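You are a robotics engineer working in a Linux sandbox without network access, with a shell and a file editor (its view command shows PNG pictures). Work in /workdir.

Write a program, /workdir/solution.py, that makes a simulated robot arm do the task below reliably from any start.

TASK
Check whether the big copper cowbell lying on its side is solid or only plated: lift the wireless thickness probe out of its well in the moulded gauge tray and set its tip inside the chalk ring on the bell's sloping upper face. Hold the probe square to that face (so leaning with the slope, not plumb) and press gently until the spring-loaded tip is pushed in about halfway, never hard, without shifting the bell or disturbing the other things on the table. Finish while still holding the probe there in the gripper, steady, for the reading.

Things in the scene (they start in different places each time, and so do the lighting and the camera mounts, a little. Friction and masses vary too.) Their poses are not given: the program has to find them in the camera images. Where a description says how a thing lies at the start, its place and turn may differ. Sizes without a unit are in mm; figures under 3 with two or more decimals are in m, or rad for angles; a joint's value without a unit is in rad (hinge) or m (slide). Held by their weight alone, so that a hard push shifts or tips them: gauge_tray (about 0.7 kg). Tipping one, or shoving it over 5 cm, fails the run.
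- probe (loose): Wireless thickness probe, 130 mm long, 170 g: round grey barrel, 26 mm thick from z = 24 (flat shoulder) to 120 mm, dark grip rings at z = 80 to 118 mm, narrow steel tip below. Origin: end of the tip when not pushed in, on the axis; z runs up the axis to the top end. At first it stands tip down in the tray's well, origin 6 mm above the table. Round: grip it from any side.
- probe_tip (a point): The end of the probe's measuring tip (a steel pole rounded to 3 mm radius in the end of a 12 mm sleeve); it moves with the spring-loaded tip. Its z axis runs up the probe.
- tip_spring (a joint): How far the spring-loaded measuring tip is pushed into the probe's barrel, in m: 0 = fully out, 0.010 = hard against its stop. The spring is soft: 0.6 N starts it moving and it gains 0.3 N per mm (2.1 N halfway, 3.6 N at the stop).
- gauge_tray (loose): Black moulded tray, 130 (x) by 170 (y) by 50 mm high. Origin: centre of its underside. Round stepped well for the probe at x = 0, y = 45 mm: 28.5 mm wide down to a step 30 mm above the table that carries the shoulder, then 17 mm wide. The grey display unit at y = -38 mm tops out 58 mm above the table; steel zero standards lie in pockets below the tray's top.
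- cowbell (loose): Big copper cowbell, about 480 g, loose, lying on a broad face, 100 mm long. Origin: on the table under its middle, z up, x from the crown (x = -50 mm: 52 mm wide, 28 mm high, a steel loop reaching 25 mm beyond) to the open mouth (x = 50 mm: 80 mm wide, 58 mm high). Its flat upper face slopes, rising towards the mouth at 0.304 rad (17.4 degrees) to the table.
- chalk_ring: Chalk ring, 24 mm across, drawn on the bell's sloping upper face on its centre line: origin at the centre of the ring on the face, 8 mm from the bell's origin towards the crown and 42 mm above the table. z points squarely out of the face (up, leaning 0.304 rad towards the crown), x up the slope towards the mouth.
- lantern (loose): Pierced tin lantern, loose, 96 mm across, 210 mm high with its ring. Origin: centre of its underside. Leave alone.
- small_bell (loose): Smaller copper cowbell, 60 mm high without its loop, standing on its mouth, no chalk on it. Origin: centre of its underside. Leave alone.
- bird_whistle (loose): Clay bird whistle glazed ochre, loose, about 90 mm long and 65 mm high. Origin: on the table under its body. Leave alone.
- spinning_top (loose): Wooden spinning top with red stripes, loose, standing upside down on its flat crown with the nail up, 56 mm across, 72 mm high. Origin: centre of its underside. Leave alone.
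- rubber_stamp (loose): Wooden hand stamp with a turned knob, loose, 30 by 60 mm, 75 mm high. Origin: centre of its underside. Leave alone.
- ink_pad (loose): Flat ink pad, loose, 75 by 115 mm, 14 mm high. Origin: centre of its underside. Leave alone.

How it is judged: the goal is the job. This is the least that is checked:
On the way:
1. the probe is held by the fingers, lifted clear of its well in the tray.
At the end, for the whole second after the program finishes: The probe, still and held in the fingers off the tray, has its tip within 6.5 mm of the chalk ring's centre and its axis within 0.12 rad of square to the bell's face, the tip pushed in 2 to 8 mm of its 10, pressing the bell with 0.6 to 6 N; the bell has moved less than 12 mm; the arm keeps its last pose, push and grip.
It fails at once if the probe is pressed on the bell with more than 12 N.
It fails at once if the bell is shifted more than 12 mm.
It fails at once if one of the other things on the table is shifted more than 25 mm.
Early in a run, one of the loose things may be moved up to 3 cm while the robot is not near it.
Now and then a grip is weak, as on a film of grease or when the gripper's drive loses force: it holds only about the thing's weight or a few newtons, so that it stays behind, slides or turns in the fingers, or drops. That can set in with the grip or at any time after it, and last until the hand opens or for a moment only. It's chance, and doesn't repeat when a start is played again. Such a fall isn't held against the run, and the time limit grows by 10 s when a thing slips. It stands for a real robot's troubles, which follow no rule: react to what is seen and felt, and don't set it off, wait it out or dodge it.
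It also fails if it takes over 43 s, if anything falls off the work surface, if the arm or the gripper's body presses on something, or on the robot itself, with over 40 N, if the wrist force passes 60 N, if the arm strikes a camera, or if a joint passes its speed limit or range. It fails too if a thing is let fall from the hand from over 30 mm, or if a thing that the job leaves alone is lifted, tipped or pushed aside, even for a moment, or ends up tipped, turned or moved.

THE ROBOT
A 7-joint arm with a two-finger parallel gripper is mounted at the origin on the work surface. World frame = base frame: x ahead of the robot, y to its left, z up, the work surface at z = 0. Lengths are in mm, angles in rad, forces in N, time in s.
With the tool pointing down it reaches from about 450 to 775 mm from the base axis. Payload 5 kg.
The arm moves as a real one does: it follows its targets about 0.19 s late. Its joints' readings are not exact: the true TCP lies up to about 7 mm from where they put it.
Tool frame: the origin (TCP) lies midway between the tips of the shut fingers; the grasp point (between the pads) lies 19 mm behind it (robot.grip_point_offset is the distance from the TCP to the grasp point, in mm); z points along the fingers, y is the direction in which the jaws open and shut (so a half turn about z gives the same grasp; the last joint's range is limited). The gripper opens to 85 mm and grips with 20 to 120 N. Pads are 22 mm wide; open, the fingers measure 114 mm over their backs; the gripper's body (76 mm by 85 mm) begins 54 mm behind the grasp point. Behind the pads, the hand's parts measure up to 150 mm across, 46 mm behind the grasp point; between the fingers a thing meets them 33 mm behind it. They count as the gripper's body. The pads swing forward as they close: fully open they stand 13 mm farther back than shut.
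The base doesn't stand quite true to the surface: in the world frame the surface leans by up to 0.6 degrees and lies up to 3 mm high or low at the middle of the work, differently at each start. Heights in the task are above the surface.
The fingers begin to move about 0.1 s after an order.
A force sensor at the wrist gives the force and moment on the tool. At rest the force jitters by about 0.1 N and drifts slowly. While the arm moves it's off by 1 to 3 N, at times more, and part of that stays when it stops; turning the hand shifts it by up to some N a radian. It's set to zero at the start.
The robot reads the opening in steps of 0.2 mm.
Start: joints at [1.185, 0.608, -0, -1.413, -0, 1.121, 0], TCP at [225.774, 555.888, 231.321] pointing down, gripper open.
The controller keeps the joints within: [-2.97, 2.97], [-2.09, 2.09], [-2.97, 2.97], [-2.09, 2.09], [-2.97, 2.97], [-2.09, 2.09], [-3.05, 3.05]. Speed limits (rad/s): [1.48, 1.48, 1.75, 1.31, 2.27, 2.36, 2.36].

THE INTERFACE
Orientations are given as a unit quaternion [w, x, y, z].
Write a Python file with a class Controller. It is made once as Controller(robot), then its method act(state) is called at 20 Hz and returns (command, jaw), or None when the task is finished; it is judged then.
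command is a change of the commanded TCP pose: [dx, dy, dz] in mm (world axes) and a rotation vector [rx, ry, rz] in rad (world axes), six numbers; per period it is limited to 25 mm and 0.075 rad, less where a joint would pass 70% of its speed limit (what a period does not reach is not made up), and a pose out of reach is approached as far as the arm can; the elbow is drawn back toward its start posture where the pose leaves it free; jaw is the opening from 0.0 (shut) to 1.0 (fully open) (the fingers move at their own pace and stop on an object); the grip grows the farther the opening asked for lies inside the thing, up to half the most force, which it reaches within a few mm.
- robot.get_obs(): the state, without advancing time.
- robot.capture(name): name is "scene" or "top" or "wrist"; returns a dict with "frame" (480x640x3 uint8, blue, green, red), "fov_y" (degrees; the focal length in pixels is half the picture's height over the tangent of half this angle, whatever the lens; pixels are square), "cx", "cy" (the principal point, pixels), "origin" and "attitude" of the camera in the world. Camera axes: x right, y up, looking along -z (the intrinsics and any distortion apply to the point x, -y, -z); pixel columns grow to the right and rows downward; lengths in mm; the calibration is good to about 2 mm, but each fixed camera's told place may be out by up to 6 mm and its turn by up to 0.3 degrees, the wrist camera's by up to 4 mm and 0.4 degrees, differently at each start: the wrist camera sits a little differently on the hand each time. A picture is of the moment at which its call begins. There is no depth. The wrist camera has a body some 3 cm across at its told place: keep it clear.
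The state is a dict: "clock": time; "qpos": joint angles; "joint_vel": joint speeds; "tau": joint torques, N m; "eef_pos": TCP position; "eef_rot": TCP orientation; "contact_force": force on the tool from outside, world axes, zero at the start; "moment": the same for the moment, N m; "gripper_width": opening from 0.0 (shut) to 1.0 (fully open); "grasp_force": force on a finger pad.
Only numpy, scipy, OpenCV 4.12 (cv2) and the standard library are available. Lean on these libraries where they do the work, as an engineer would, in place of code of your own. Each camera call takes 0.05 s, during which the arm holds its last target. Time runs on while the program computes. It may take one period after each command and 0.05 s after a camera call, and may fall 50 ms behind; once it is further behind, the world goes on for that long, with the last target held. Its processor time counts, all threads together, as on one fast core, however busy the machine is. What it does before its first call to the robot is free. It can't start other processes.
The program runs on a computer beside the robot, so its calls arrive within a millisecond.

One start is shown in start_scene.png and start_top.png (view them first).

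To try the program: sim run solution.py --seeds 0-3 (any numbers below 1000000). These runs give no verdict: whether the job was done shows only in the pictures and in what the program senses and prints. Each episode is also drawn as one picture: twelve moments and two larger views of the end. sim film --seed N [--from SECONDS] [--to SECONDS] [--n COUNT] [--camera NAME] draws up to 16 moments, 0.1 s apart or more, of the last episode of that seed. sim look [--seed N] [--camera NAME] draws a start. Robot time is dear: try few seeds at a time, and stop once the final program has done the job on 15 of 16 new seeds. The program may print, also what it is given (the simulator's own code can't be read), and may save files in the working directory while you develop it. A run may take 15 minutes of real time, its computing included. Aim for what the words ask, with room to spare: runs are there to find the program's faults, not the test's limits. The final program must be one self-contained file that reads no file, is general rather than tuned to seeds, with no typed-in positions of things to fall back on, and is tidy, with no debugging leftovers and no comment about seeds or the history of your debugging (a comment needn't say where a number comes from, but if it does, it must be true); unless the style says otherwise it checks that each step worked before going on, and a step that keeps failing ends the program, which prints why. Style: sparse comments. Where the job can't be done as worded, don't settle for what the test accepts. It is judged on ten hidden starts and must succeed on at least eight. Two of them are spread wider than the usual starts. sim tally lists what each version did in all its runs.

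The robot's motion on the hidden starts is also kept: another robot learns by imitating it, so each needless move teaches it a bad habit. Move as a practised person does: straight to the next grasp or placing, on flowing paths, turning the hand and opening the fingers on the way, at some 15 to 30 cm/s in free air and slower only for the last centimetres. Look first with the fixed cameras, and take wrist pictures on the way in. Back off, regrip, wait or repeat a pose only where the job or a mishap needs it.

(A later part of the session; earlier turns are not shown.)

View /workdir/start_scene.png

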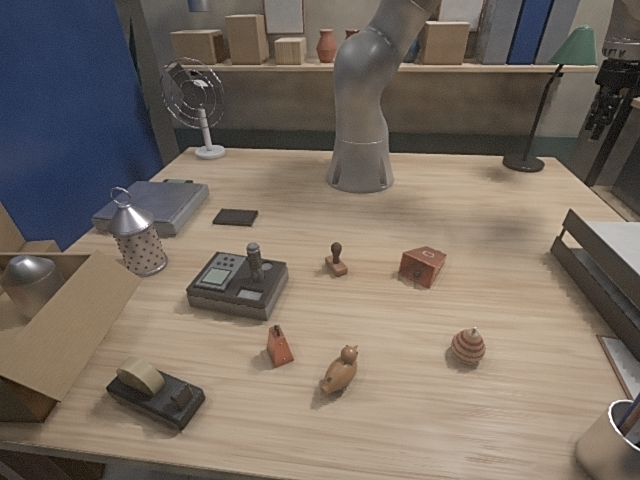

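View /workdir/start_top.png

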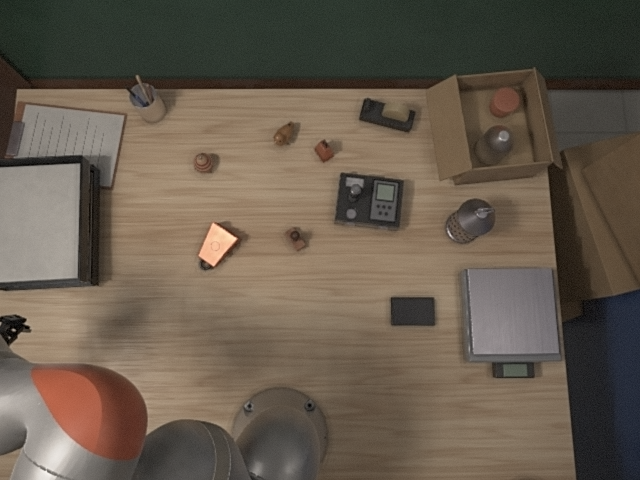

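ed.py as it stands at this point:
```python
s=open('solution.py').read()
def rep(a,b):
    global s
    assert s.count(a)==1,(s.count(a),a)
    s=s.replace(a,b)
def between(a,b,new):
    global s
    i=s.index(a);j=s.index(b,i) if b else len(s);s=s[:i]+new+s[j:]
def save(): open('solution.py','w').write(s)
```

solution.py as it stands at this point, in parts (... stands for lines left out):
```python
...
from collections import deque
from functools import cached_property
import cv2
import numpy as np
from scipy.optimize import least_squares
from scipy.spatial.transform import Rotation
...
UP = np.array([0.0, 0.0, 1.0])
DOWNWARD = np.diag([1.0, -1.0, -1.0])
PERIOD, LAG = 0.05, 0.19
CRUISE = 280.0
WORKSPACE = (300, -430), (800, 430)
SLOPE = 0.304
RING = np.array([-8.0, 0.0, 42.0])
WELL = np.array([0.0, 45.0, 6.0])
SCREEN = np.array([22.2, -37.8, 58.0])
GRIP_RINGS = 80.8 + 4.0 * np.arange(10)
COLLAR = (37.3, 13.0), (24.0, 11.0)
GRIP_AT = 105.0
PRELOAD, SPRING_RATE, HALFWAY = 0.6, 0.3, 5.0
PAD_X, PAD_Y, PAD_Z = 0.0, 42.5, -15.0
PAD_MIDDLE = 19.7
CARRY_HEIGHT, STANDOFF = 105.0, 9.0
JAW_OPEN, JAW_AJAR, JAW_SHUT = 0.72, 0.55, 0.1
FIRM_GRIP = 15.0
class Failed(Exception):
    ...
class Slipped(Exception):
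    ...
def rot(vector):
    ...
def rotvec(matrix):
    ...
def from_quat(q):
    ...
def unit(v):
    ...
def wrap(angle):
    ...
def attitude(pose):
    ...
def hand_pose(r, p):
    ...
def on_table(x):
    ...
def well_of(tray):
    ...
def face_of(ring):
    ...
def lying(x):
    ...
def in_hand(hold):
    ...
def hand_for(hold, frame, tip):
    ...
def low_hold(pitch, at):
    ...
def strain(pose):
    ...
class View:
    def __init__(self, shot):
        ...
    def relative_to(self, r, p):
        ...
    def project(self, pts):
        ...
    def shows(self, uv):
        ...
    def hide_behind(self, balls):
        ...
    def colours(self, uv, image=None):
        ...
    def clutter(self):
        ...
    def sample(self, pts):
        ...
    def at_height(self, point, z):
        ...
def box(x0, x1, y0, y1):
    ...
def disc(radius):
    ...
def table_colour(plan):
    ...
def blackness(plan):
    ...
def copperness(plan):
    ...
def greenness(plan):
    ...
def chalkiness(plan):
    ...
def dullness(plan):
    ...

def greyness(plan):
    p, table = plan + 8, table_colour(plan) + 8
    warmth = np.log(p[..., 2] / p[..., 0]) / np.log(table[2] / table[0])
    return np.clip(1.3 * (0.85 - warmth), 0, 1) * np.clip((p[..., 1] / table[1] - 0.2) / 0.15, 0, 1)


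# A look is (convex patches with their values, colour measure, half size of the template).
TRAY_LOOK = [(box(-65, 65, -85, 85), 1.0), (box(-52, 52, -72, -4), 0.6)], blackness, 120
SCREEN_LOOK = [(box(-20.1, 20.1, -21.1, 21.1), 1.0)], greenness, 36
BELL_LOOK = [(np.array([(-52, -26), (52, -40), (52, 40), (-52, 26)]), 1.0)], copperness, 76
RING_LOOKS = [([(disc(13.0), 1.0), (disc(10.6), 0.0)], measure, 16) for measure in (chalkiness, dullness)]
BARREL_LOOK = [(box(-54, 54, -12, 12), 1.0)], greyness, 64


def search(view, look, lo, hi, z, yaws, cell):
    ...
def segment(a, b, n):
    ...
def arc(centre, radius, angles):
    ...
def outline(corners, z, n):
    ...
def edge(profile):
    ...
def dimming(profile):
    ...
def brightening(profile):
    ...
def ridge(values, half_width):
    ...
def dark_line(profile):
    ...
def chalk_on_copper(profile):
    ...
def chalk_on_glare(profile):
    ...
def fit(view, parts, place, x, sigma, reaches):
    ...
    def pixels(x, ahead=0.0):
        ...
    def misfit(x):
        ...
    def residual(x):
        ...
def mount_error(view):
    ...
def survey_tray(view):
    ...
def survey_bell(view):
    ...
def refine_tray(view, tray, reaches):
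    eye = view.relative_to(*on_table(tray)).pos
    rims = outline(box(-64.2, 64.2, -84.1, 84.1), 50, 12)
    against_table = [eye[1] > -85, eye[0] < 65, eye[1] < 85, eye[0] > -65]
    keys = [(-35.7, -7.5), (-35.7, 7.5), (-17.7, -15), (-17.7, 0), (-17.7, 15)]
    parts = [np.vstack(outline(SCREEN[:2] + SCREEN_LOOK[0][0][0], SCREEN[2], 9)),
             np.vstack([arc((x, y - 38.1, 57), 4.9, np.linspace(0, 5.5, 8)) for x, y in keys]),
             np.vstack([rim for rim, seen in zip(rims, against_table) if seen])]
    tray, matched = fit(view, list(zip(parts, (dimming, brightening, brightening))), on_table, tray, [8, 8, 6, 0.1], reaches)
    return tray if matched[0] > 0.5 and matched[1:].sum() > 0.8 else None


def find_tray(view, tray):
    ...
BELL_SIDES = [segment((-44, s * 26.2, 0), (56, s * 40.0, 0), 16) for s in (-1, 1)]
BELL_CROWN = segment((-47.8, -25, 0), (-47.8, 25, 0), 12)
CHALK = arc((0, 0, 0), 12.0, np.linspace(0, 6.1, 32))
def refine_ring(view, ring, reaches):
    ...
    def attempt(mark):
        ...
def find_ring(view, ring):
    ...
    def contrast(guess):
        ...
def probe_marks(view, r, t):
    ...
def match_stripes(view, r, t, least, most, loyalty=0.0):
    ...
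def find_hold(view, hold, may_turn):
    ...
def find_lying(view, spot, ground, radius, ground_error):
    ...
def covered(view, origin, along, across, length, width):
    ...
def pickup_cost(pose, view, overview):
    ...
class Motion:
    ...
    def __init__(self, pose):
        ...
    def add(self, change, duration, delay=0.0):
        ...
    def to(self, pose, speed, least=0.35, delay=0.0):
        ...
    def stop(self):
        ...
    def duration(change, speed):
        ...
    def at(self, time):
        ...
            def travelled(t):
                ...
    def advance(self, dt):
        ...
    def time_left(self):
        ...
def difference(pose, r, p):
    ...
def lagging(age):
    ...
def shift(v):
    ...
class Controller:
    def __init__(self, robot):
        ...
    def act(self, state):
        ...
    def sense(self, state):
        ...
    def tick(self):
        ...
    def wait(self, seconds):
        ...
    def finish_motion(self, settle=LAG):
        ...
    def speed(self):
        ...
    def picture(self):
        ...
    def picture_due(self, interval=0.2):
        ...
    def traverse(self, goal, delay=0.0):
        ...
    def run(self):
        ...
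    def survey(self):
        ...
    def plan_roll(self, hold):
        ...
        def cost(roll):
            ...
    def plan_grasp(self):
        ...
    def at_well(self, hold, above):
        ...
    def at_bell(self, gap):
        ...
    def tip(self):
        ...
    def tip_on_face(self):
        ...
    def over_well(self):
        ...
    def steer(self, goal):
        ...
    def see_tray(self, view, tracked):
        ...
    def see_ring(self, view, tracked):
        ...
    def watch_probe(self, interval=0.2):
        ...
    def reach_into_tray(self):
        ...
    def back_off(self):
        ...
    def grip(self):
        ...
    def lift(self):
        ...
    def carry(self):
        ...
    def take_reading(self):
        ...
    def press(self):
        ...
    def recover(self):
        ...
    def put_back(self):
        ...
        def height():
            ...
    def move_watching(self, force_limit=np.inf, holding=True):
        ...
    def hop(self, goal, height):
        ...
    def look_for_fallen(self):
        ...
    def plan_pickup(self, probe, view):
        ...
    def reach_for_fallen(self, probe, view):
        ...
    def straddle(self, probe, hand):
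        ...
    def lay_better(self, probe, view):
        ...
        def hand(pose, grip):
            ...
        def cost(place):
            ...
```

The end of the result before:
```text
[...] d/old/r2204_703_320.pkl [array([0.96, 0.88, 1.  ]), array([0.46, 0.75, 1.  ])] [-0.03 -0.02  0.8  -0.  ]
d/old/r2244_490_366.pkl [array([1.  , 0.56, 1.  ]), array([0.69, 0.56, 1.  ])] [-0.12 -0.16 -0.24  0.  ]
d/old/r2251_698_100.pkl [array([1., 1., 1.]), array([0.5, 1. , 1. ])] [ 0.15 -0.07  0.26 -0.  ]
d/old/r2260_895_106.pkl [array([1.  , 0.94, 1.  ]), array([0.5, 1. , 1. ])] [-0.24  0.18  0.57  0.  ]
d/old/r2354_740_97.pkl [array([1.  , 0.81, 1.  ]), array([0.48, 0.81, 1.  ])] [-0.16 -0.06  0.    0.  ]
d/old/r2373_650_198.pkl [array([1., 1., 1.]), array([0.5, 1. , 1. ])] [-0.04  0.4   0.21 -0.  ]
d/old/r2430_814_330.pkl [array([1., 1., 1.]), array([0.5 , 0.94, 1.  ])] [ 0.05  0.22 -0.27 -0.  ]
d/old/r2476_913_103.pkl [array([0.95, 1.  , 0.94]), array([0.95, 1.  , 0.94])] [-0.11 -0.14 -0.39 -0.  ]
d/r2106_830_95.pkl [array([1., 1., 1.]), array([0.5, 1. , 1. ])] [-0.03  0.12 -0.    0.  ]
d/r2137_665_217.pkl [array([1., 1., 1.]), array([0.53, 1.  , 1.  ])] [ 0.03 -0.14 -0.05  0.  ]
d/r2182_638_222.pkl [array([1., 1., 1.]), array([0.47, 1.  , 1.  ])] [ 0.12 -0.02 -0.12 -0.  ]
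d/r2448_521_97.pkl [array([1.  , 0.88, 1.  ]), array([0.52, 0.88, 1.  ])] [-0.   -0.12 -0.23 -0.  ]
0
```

```bash
cd /workdir; python3 - <<'E'
from ed import *
between("    parts = [np.vstack(outline(SCREEN","    return tray if matched",'''    parts = [(np.vstack(outline(SCREEN[:2] + SCREEN_OUTLINE, SCREEN[2], 9)), dimming),
             (np.vstack([arc((x, y - 38.1, 57), 4.9, np.linspace(0, 5.5, 8)) for x, y in keys]), brightening),
             (np.vstack([rim for rim, seen in zip(rims, against_table) if seen]), brightening)]
    tray, matched = fit(view, parts, on_table, tray, [8, 8, 6, 0.1], reaches)
''')
rep("# A look is","SCREEN_OUTLINE = box(-20.1, 20.1, -21.1, 21.1)\n\n# A look is")
rep("[(box(-20.1, 20.1, -21.1, 21.1), 1.0)]","[(SCREEN_OUTLINE, 1.0)]")
save()
E
sim run solution.py --seeds 1000-1003; sim run solution.py --seeds 1004-1007
```

```text
seed 1000: ran (12.65 s)
  peaks (forces smoothed over 0.04 s; joint_speed as a share of its limit): {'wrist_N': 6.25, 'joint_speed': 0.49}
  printed:
    Holding for the reading at 11.3 s: tip in 5.3 mm, 0.5 mm off centre, 0.009 rad off square
seed 1001: ran (10.95 s)
  peaks (forces smoothed over 0.04 s; joint_speed as a share of its limit): {'wrist_N': 7.69, 'joint_speed': 0.36}
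  printed:
    Holding for the reading at 9.6 s: tip in 5.7 mm, 0.2 mm off centre, 0.006 rad off square
seed 1002: ran (12.25 s)
  peaks (forces smoothed over 0.04 s; joint_speed as a share of its limit): {'wrist_N': 5.38, 'joint_speed': 0.38}
  printed:
    Holding for the reading at 10.9 s: tip in 4.8 mm, 1.6 mm off centre, 0.003 rad off square
seed 1003: ran (10.65 s)
  peaks (forces smoothed over 0.04 s; joint_speed as a share of its limit): {'wrist_N': 5.22, 'joint_speed': 0.37}
  printed:
    Holding for the reading at 9.3 s: tip in 5.4 mm, 2.8 mm off centre, 0.007 rad off square
seed 1000 drawn, picture: /workdir/pics/film_44_1000.png
seed 1001 drawn, picture: /workdir/pics/film_44_1001.png
seed 1002 drawn, picture: /workdir/pics/film_44_1002.png
seed 1003 drawn, picture: /workdir/pics/film_44_1003.png
4 run
seed 1004: ran (10.45 s)
  peaks (forces smoothed over 0.04 s; joint_speed as a share of its limit): {'wrist_N': 6.5, 'joint_speed': 0.39}
  printed:
    Holding for the reading at 9.1 s: tip in 4.8 mm, 2.5 mm off centre, 0.007 rad off square
seed 1005: ran (10.55 s)
  peaks (forces smoothed over 0.04 s; joint_speed as a share of its limit): {'wrist_N': 5.77, 'joint_speed': 0.38}
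  printed:
    Holding for the reading at 9.2 s: tip in 4.5 mm, 1.0 mm off centre, 0.004 rad off square
seed 1006: ran (12.4 s)
  peaks (forces smoothed over 0.04 s; joint_speed as a share of its limit): {'wrist_N': 7.42, 'joint_speed': 0.68}
  printed:
    Holding for the reading at 11.1 s: tip in 5.1 mm, 1.8 mm off centre, 0.003 rad off square
seed 1007: ran (12.05 s)
  peaks (forces smoothed over 0.04 s; joint_speed as a share of its limit): {'wrist_N': 6.38, 'joint_speed': 0.54}
  printed:
    Holding for the reading at 10.7 s: tip in 5.0 mm, 0.3 mm off centre, 0.004 rad off square
seed 1004 drawn, picture: /workdir/pics/film_48_1004.png
seed 1005 drawn, picture: /workdir/pics/film_48_1005.png
seed 1006 drawn, picture: /workdir/pics/film_48_1006.png
seed 1007 drawn, picture: /workdir/pics/film_48_1007.png
4 run
```

```bash
cd /workdir; sim run solution.py --seeds 1008-1011 | grep -v drawn; sim run solution.py --seeds 1012-1015 | grep -v drawn; python3 - <<'E'
import cv2,glob,mont
o=[];p=[]
for s in range(1000,1016):
    im=cv2.imread(glob.glob('pics/film_*_%d.png'%s)[0]);c=cv2.resize(im[780:960,200:380],None,fx=2.5,fy=2.5,interpolation=cv2.INTER_CUBIC);cv2.putText(c,str(s),(5,25),0,.8,(255,255,255),2);o.append(c)
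    p.append(cv2.resize(im[450:675,900:1200],None,fx=1.5,fy=1.5))
cv2.imwrite('a.png',mont.mont(o,4));cv2.imwrite('b.png',mont.mont(p,4))
E
sim tally | tail -3
```

View /workdir/a.png

View /workdir/b.png

```text
seed 1008: ran (12.45 s)
  peaks (forces smoothed over 0.04 s; joint_speed as a share of its limit): {'wrist_N': 6.25, 'joint_speed': 0.41}
  printed:
    Holding for the reading at 11.1 s: tip in 5.9 mm, 1.4 mm off centre, 0.010 rad off square
seed 1009: ran (10.85 s)
  peaks (forces smoothed over 0.04 s; joint_speed as a share of its limit): {'wrist_N': 5.25, 'joint_speed': 0.54}
  printed:
    Holding for the reading at 9.5 s: tip in 5.0 mm, 1.9 mm off centre, 0.002 rad off square
seed 1010: ran (11.2 s)
  peaks (forces smoothed over 0.04 s; joint_speed as a share of its limit): {'wrist_N': 6.77, 'joint_speed': 0.63}
  printed:
    Holding for the reading at 9.8 s: tip in 4.8 mm, 1.0 mm off centre, 0.003 rad off square
seed 1011: ran (11.75 s)
  peaks (forces smoothed over 0.04 s; joint_speed as a share of its limit): {'wrist_N': 6.09, 'joint_speed': 0.49}
  printed:
    Holding for the reading at 10.4 s: tip in 5.4 mm, 2.9 mm off centre, 0.006 rad off square
4 run
seed 1012: ran (10.7 s)
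  peaks (forces smoothed over 0.04 s; joint_speed as a share of its limit): {'wrist_N': 7.02, 'joint_speed': 0.41}
  printed:
    Holding for the reading at 9.3 s: tip in 5.1 mm, 1.6 mm off centre, 0.002 rad off square
seed 1013: ran (11.4 s)
  peaks (forces smoothed over 0.04 s; joint_speed as a share of its limit): {'wrist_N': 4.14, 'joint_speed': 0.61}
  printed:
    Holding for the reading at 10.1 s: tip in 5.1 mm, 1.0 mm off centre, 0.006 rad off square
seed 1014: ran (11.82 s, 0.07 s of it while the program computed)
  peaks (forces smoothed over 0.04 s; joint_speed as a share of its limit): {'wrist_N': 9.48, 'joint_speed': 0.34}
  printed:
    Holding for the reading at 10.5 s: tip in 5.2 mm, 0.4 mm off centre, 0.004 rad off square
seed 1015: ran (11.65 s)
  peaks (forces smoothed over 0.04 s; joint_speed as a share of its limit): {'wrist_N': 8.54, 'joint_speed': 0.38}
  printed:
    Holding for the reading at 10.3 s: tip in 4.9 mm, 0.9 mm off centre, 0.001 rad off square
4 run
version 19, dev.py: 2 runs, on seeds 21-22; peak wrist force 7 N, highest fall 0 mm, largest shift of a thing to be left alone 0 mm
version 20, dev.py: 2 runs, on seeds 23-24; peak wrist force 8 N, highest fall 1 mm, largest shift of a thing to be left alone 0 mm
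version 21, solution.py as it stands: 16 runs, on seeds 1000-1015; peak wrist force 10 N, highest fall 0 mm, largest shift of a thing to be left alone 0 mm
```

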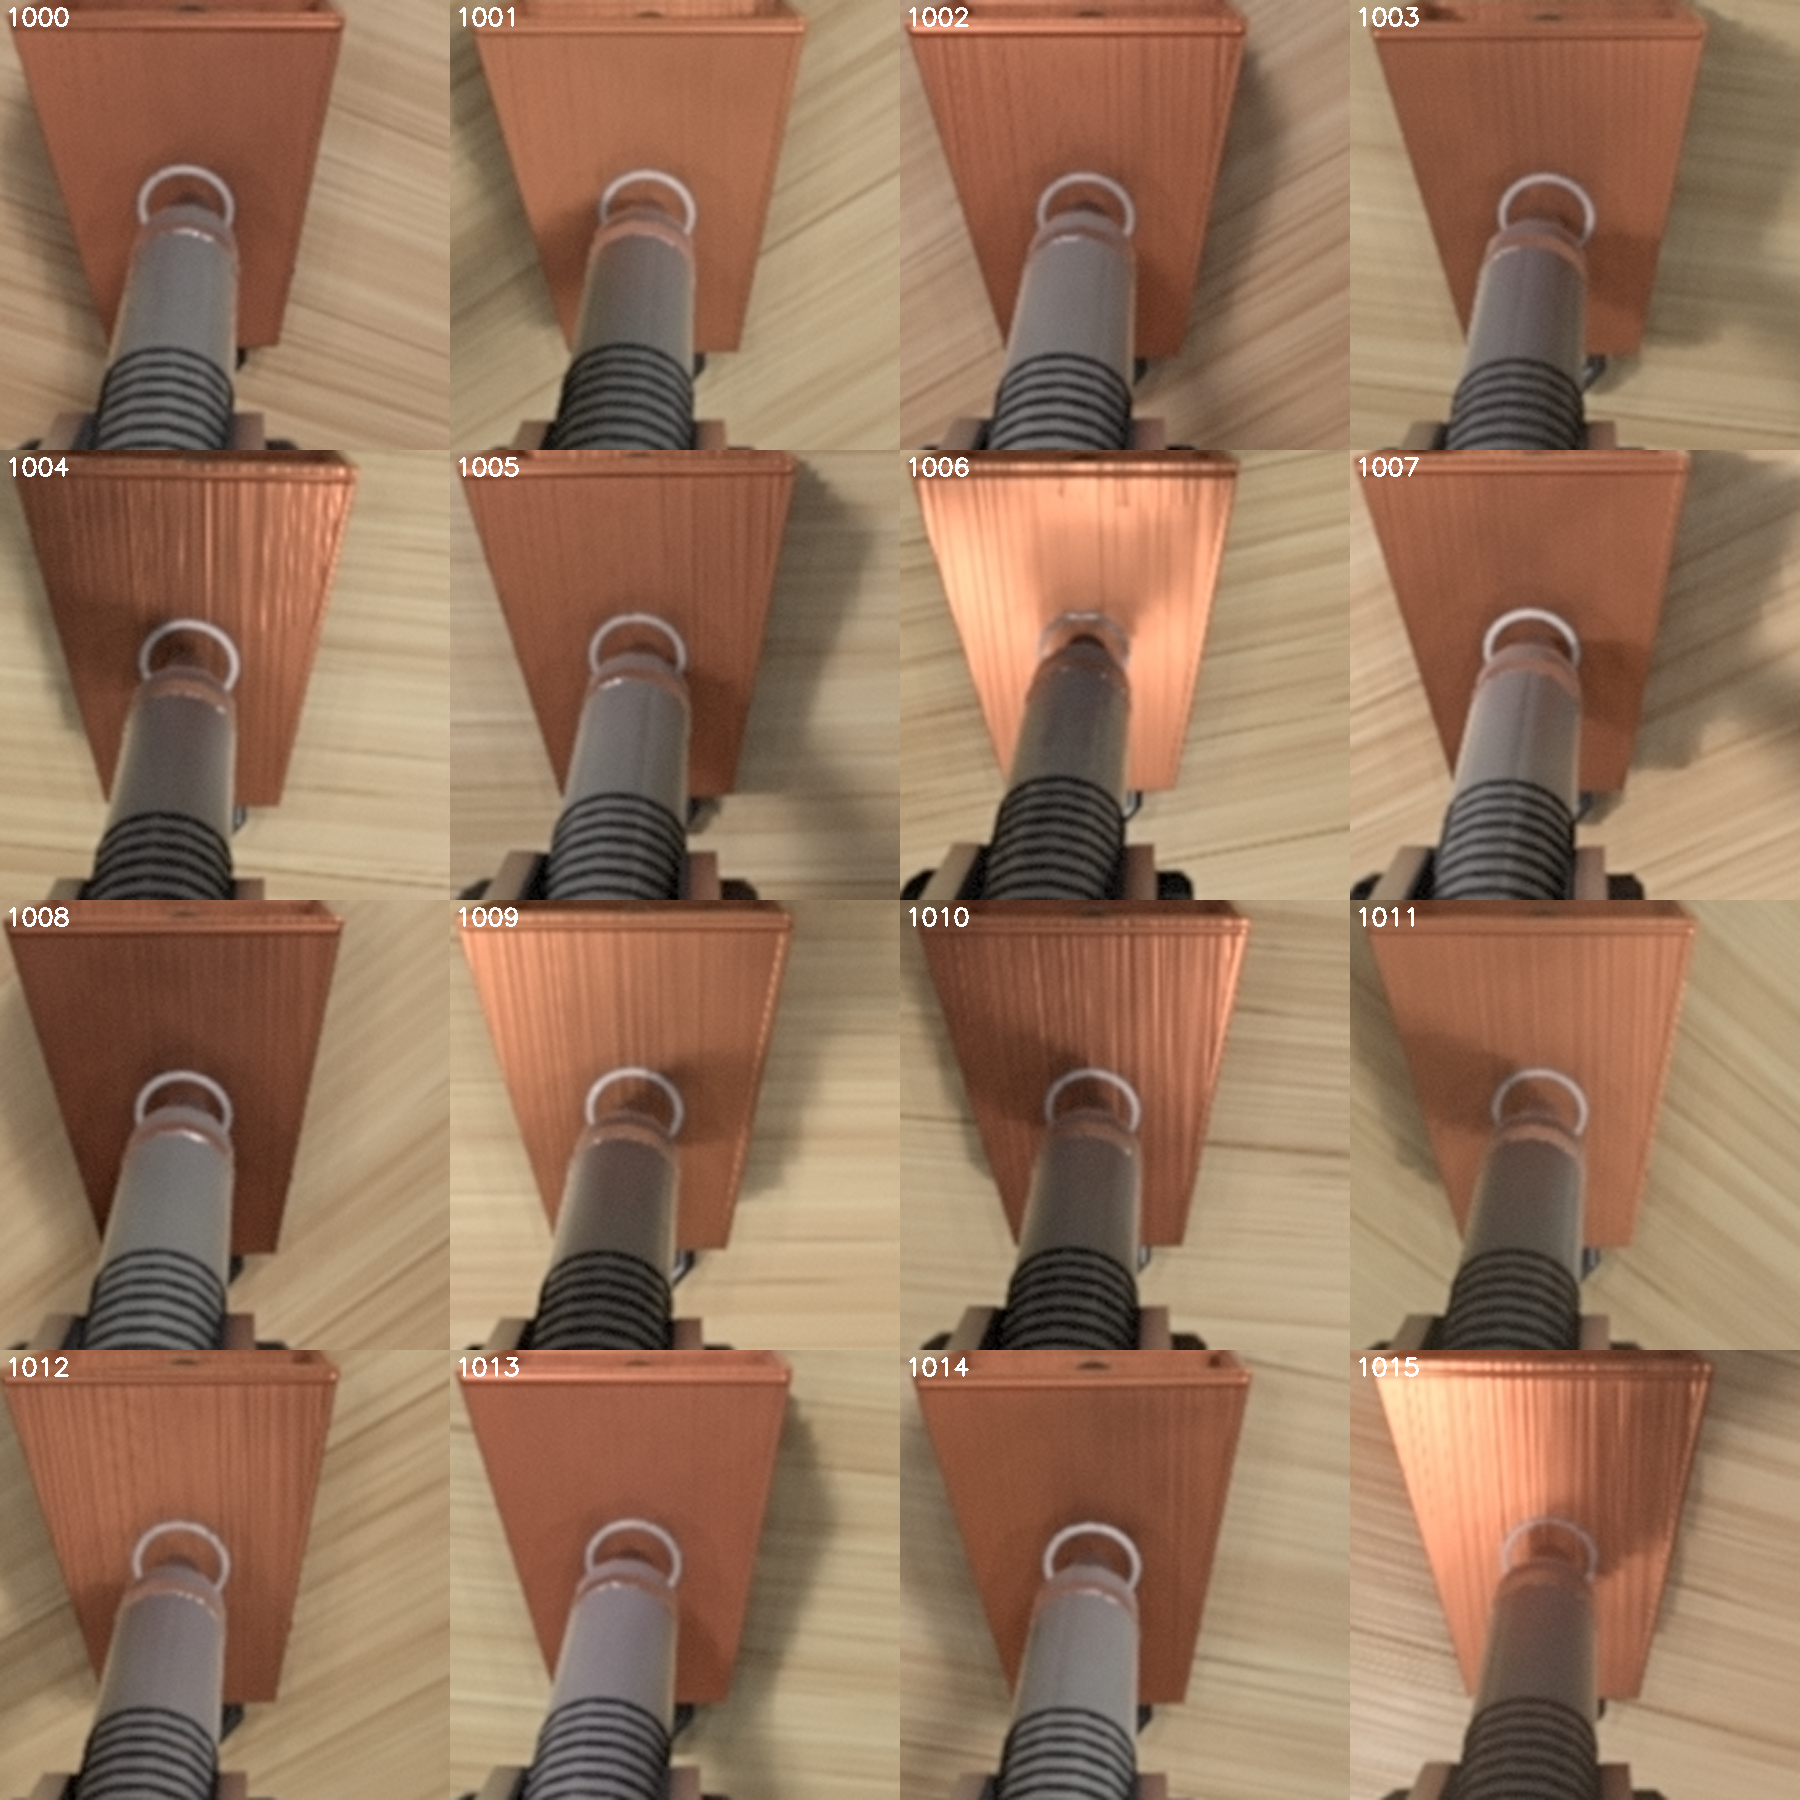

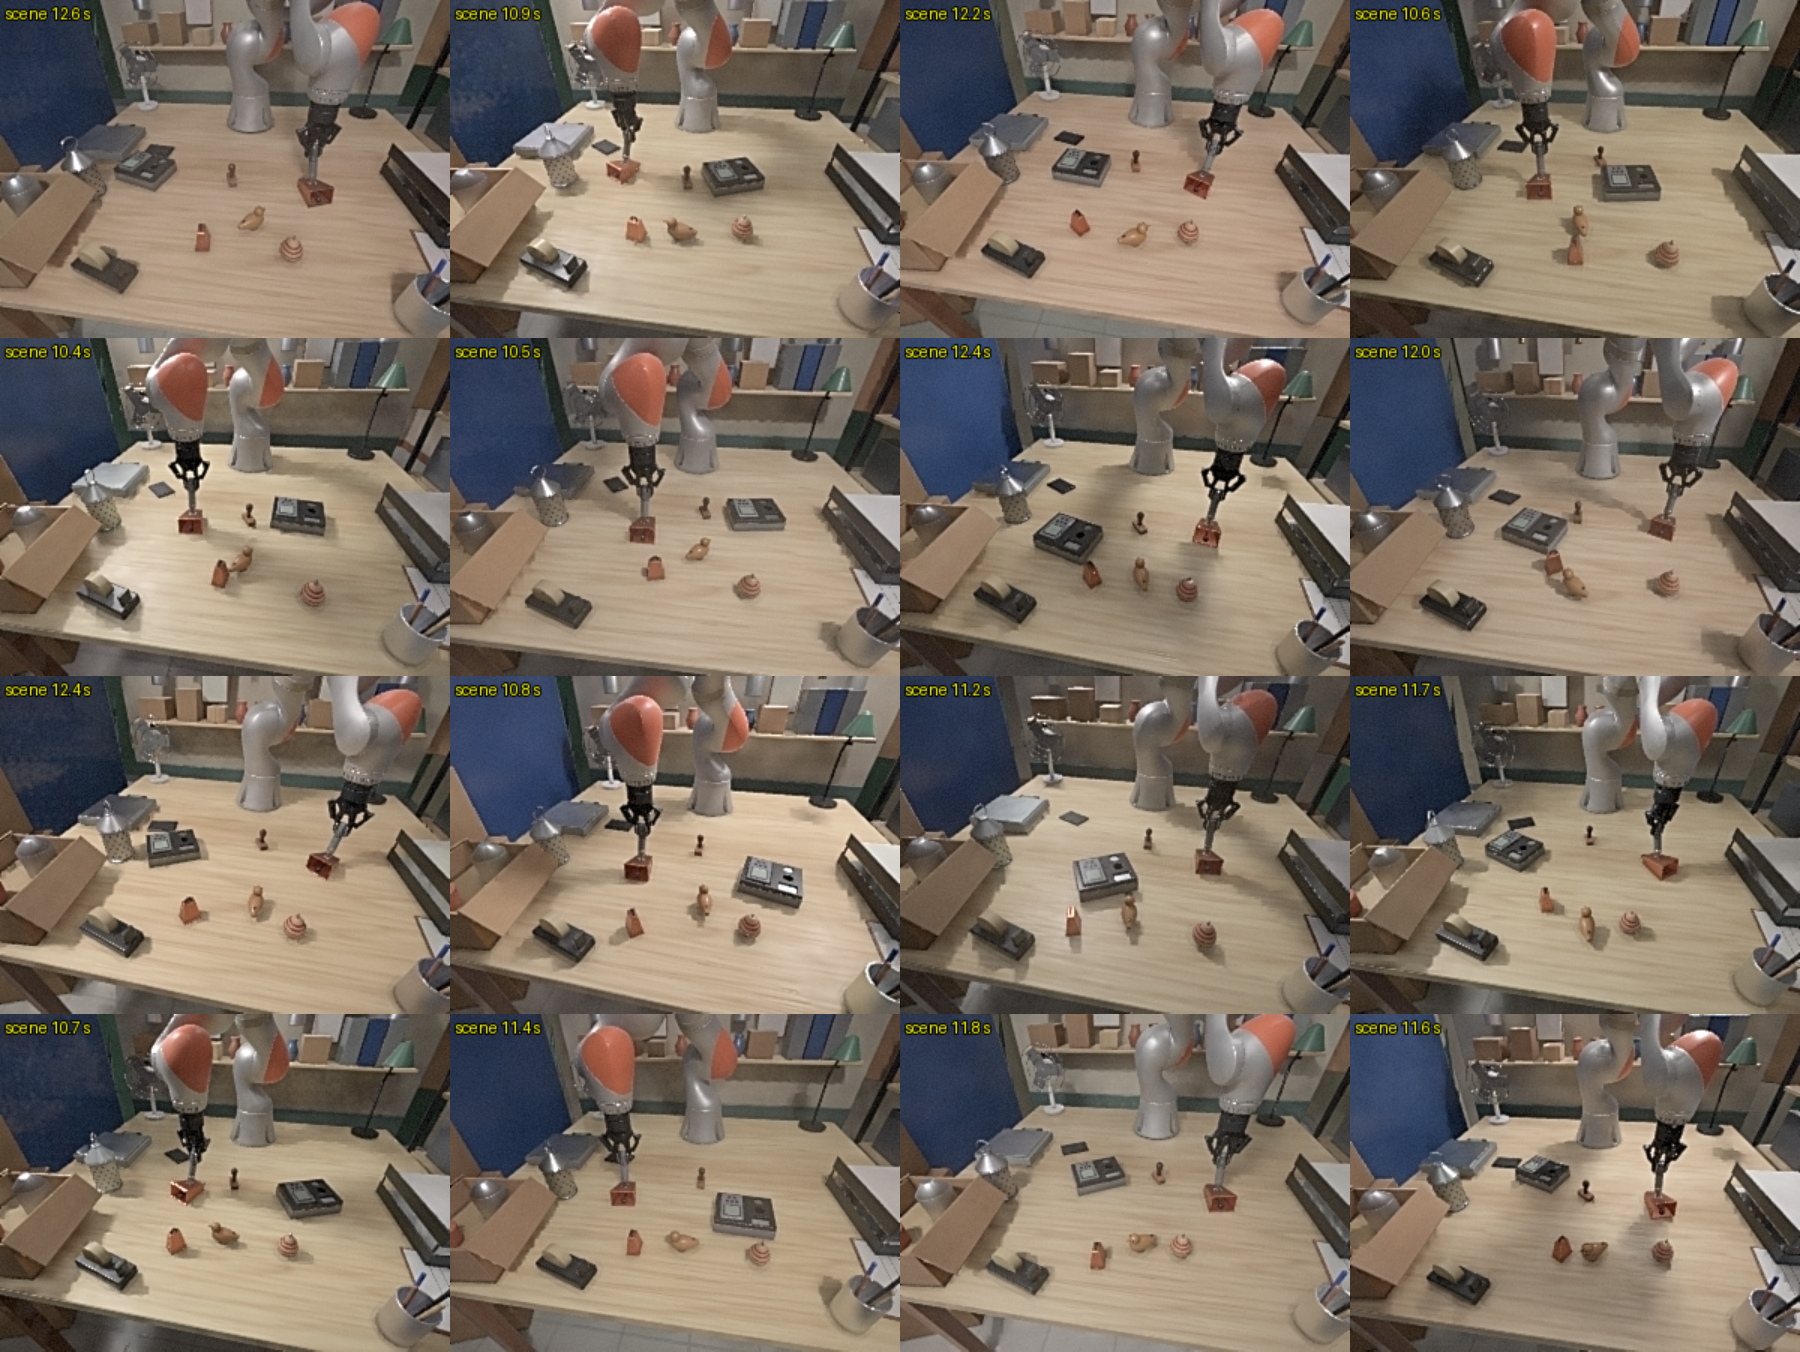

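```bash
cd /workdir; python3 -m py_compile solution.py && echo ok; grep -nE "DBG|note\(|pickle|open\(|seed|todo" solution.py; awk 'length>120' solution.py | wc -l; wc -l solution.py; sim tally | tail -1
```

```text
ok
0
1091 solution.py
version 21, solution.py as it stands: 16 runs, on seeds 1000-1015; peak wrist force 10 N, highest fall 0 mm, largest shift of a thing to be left alone 0 mm
```

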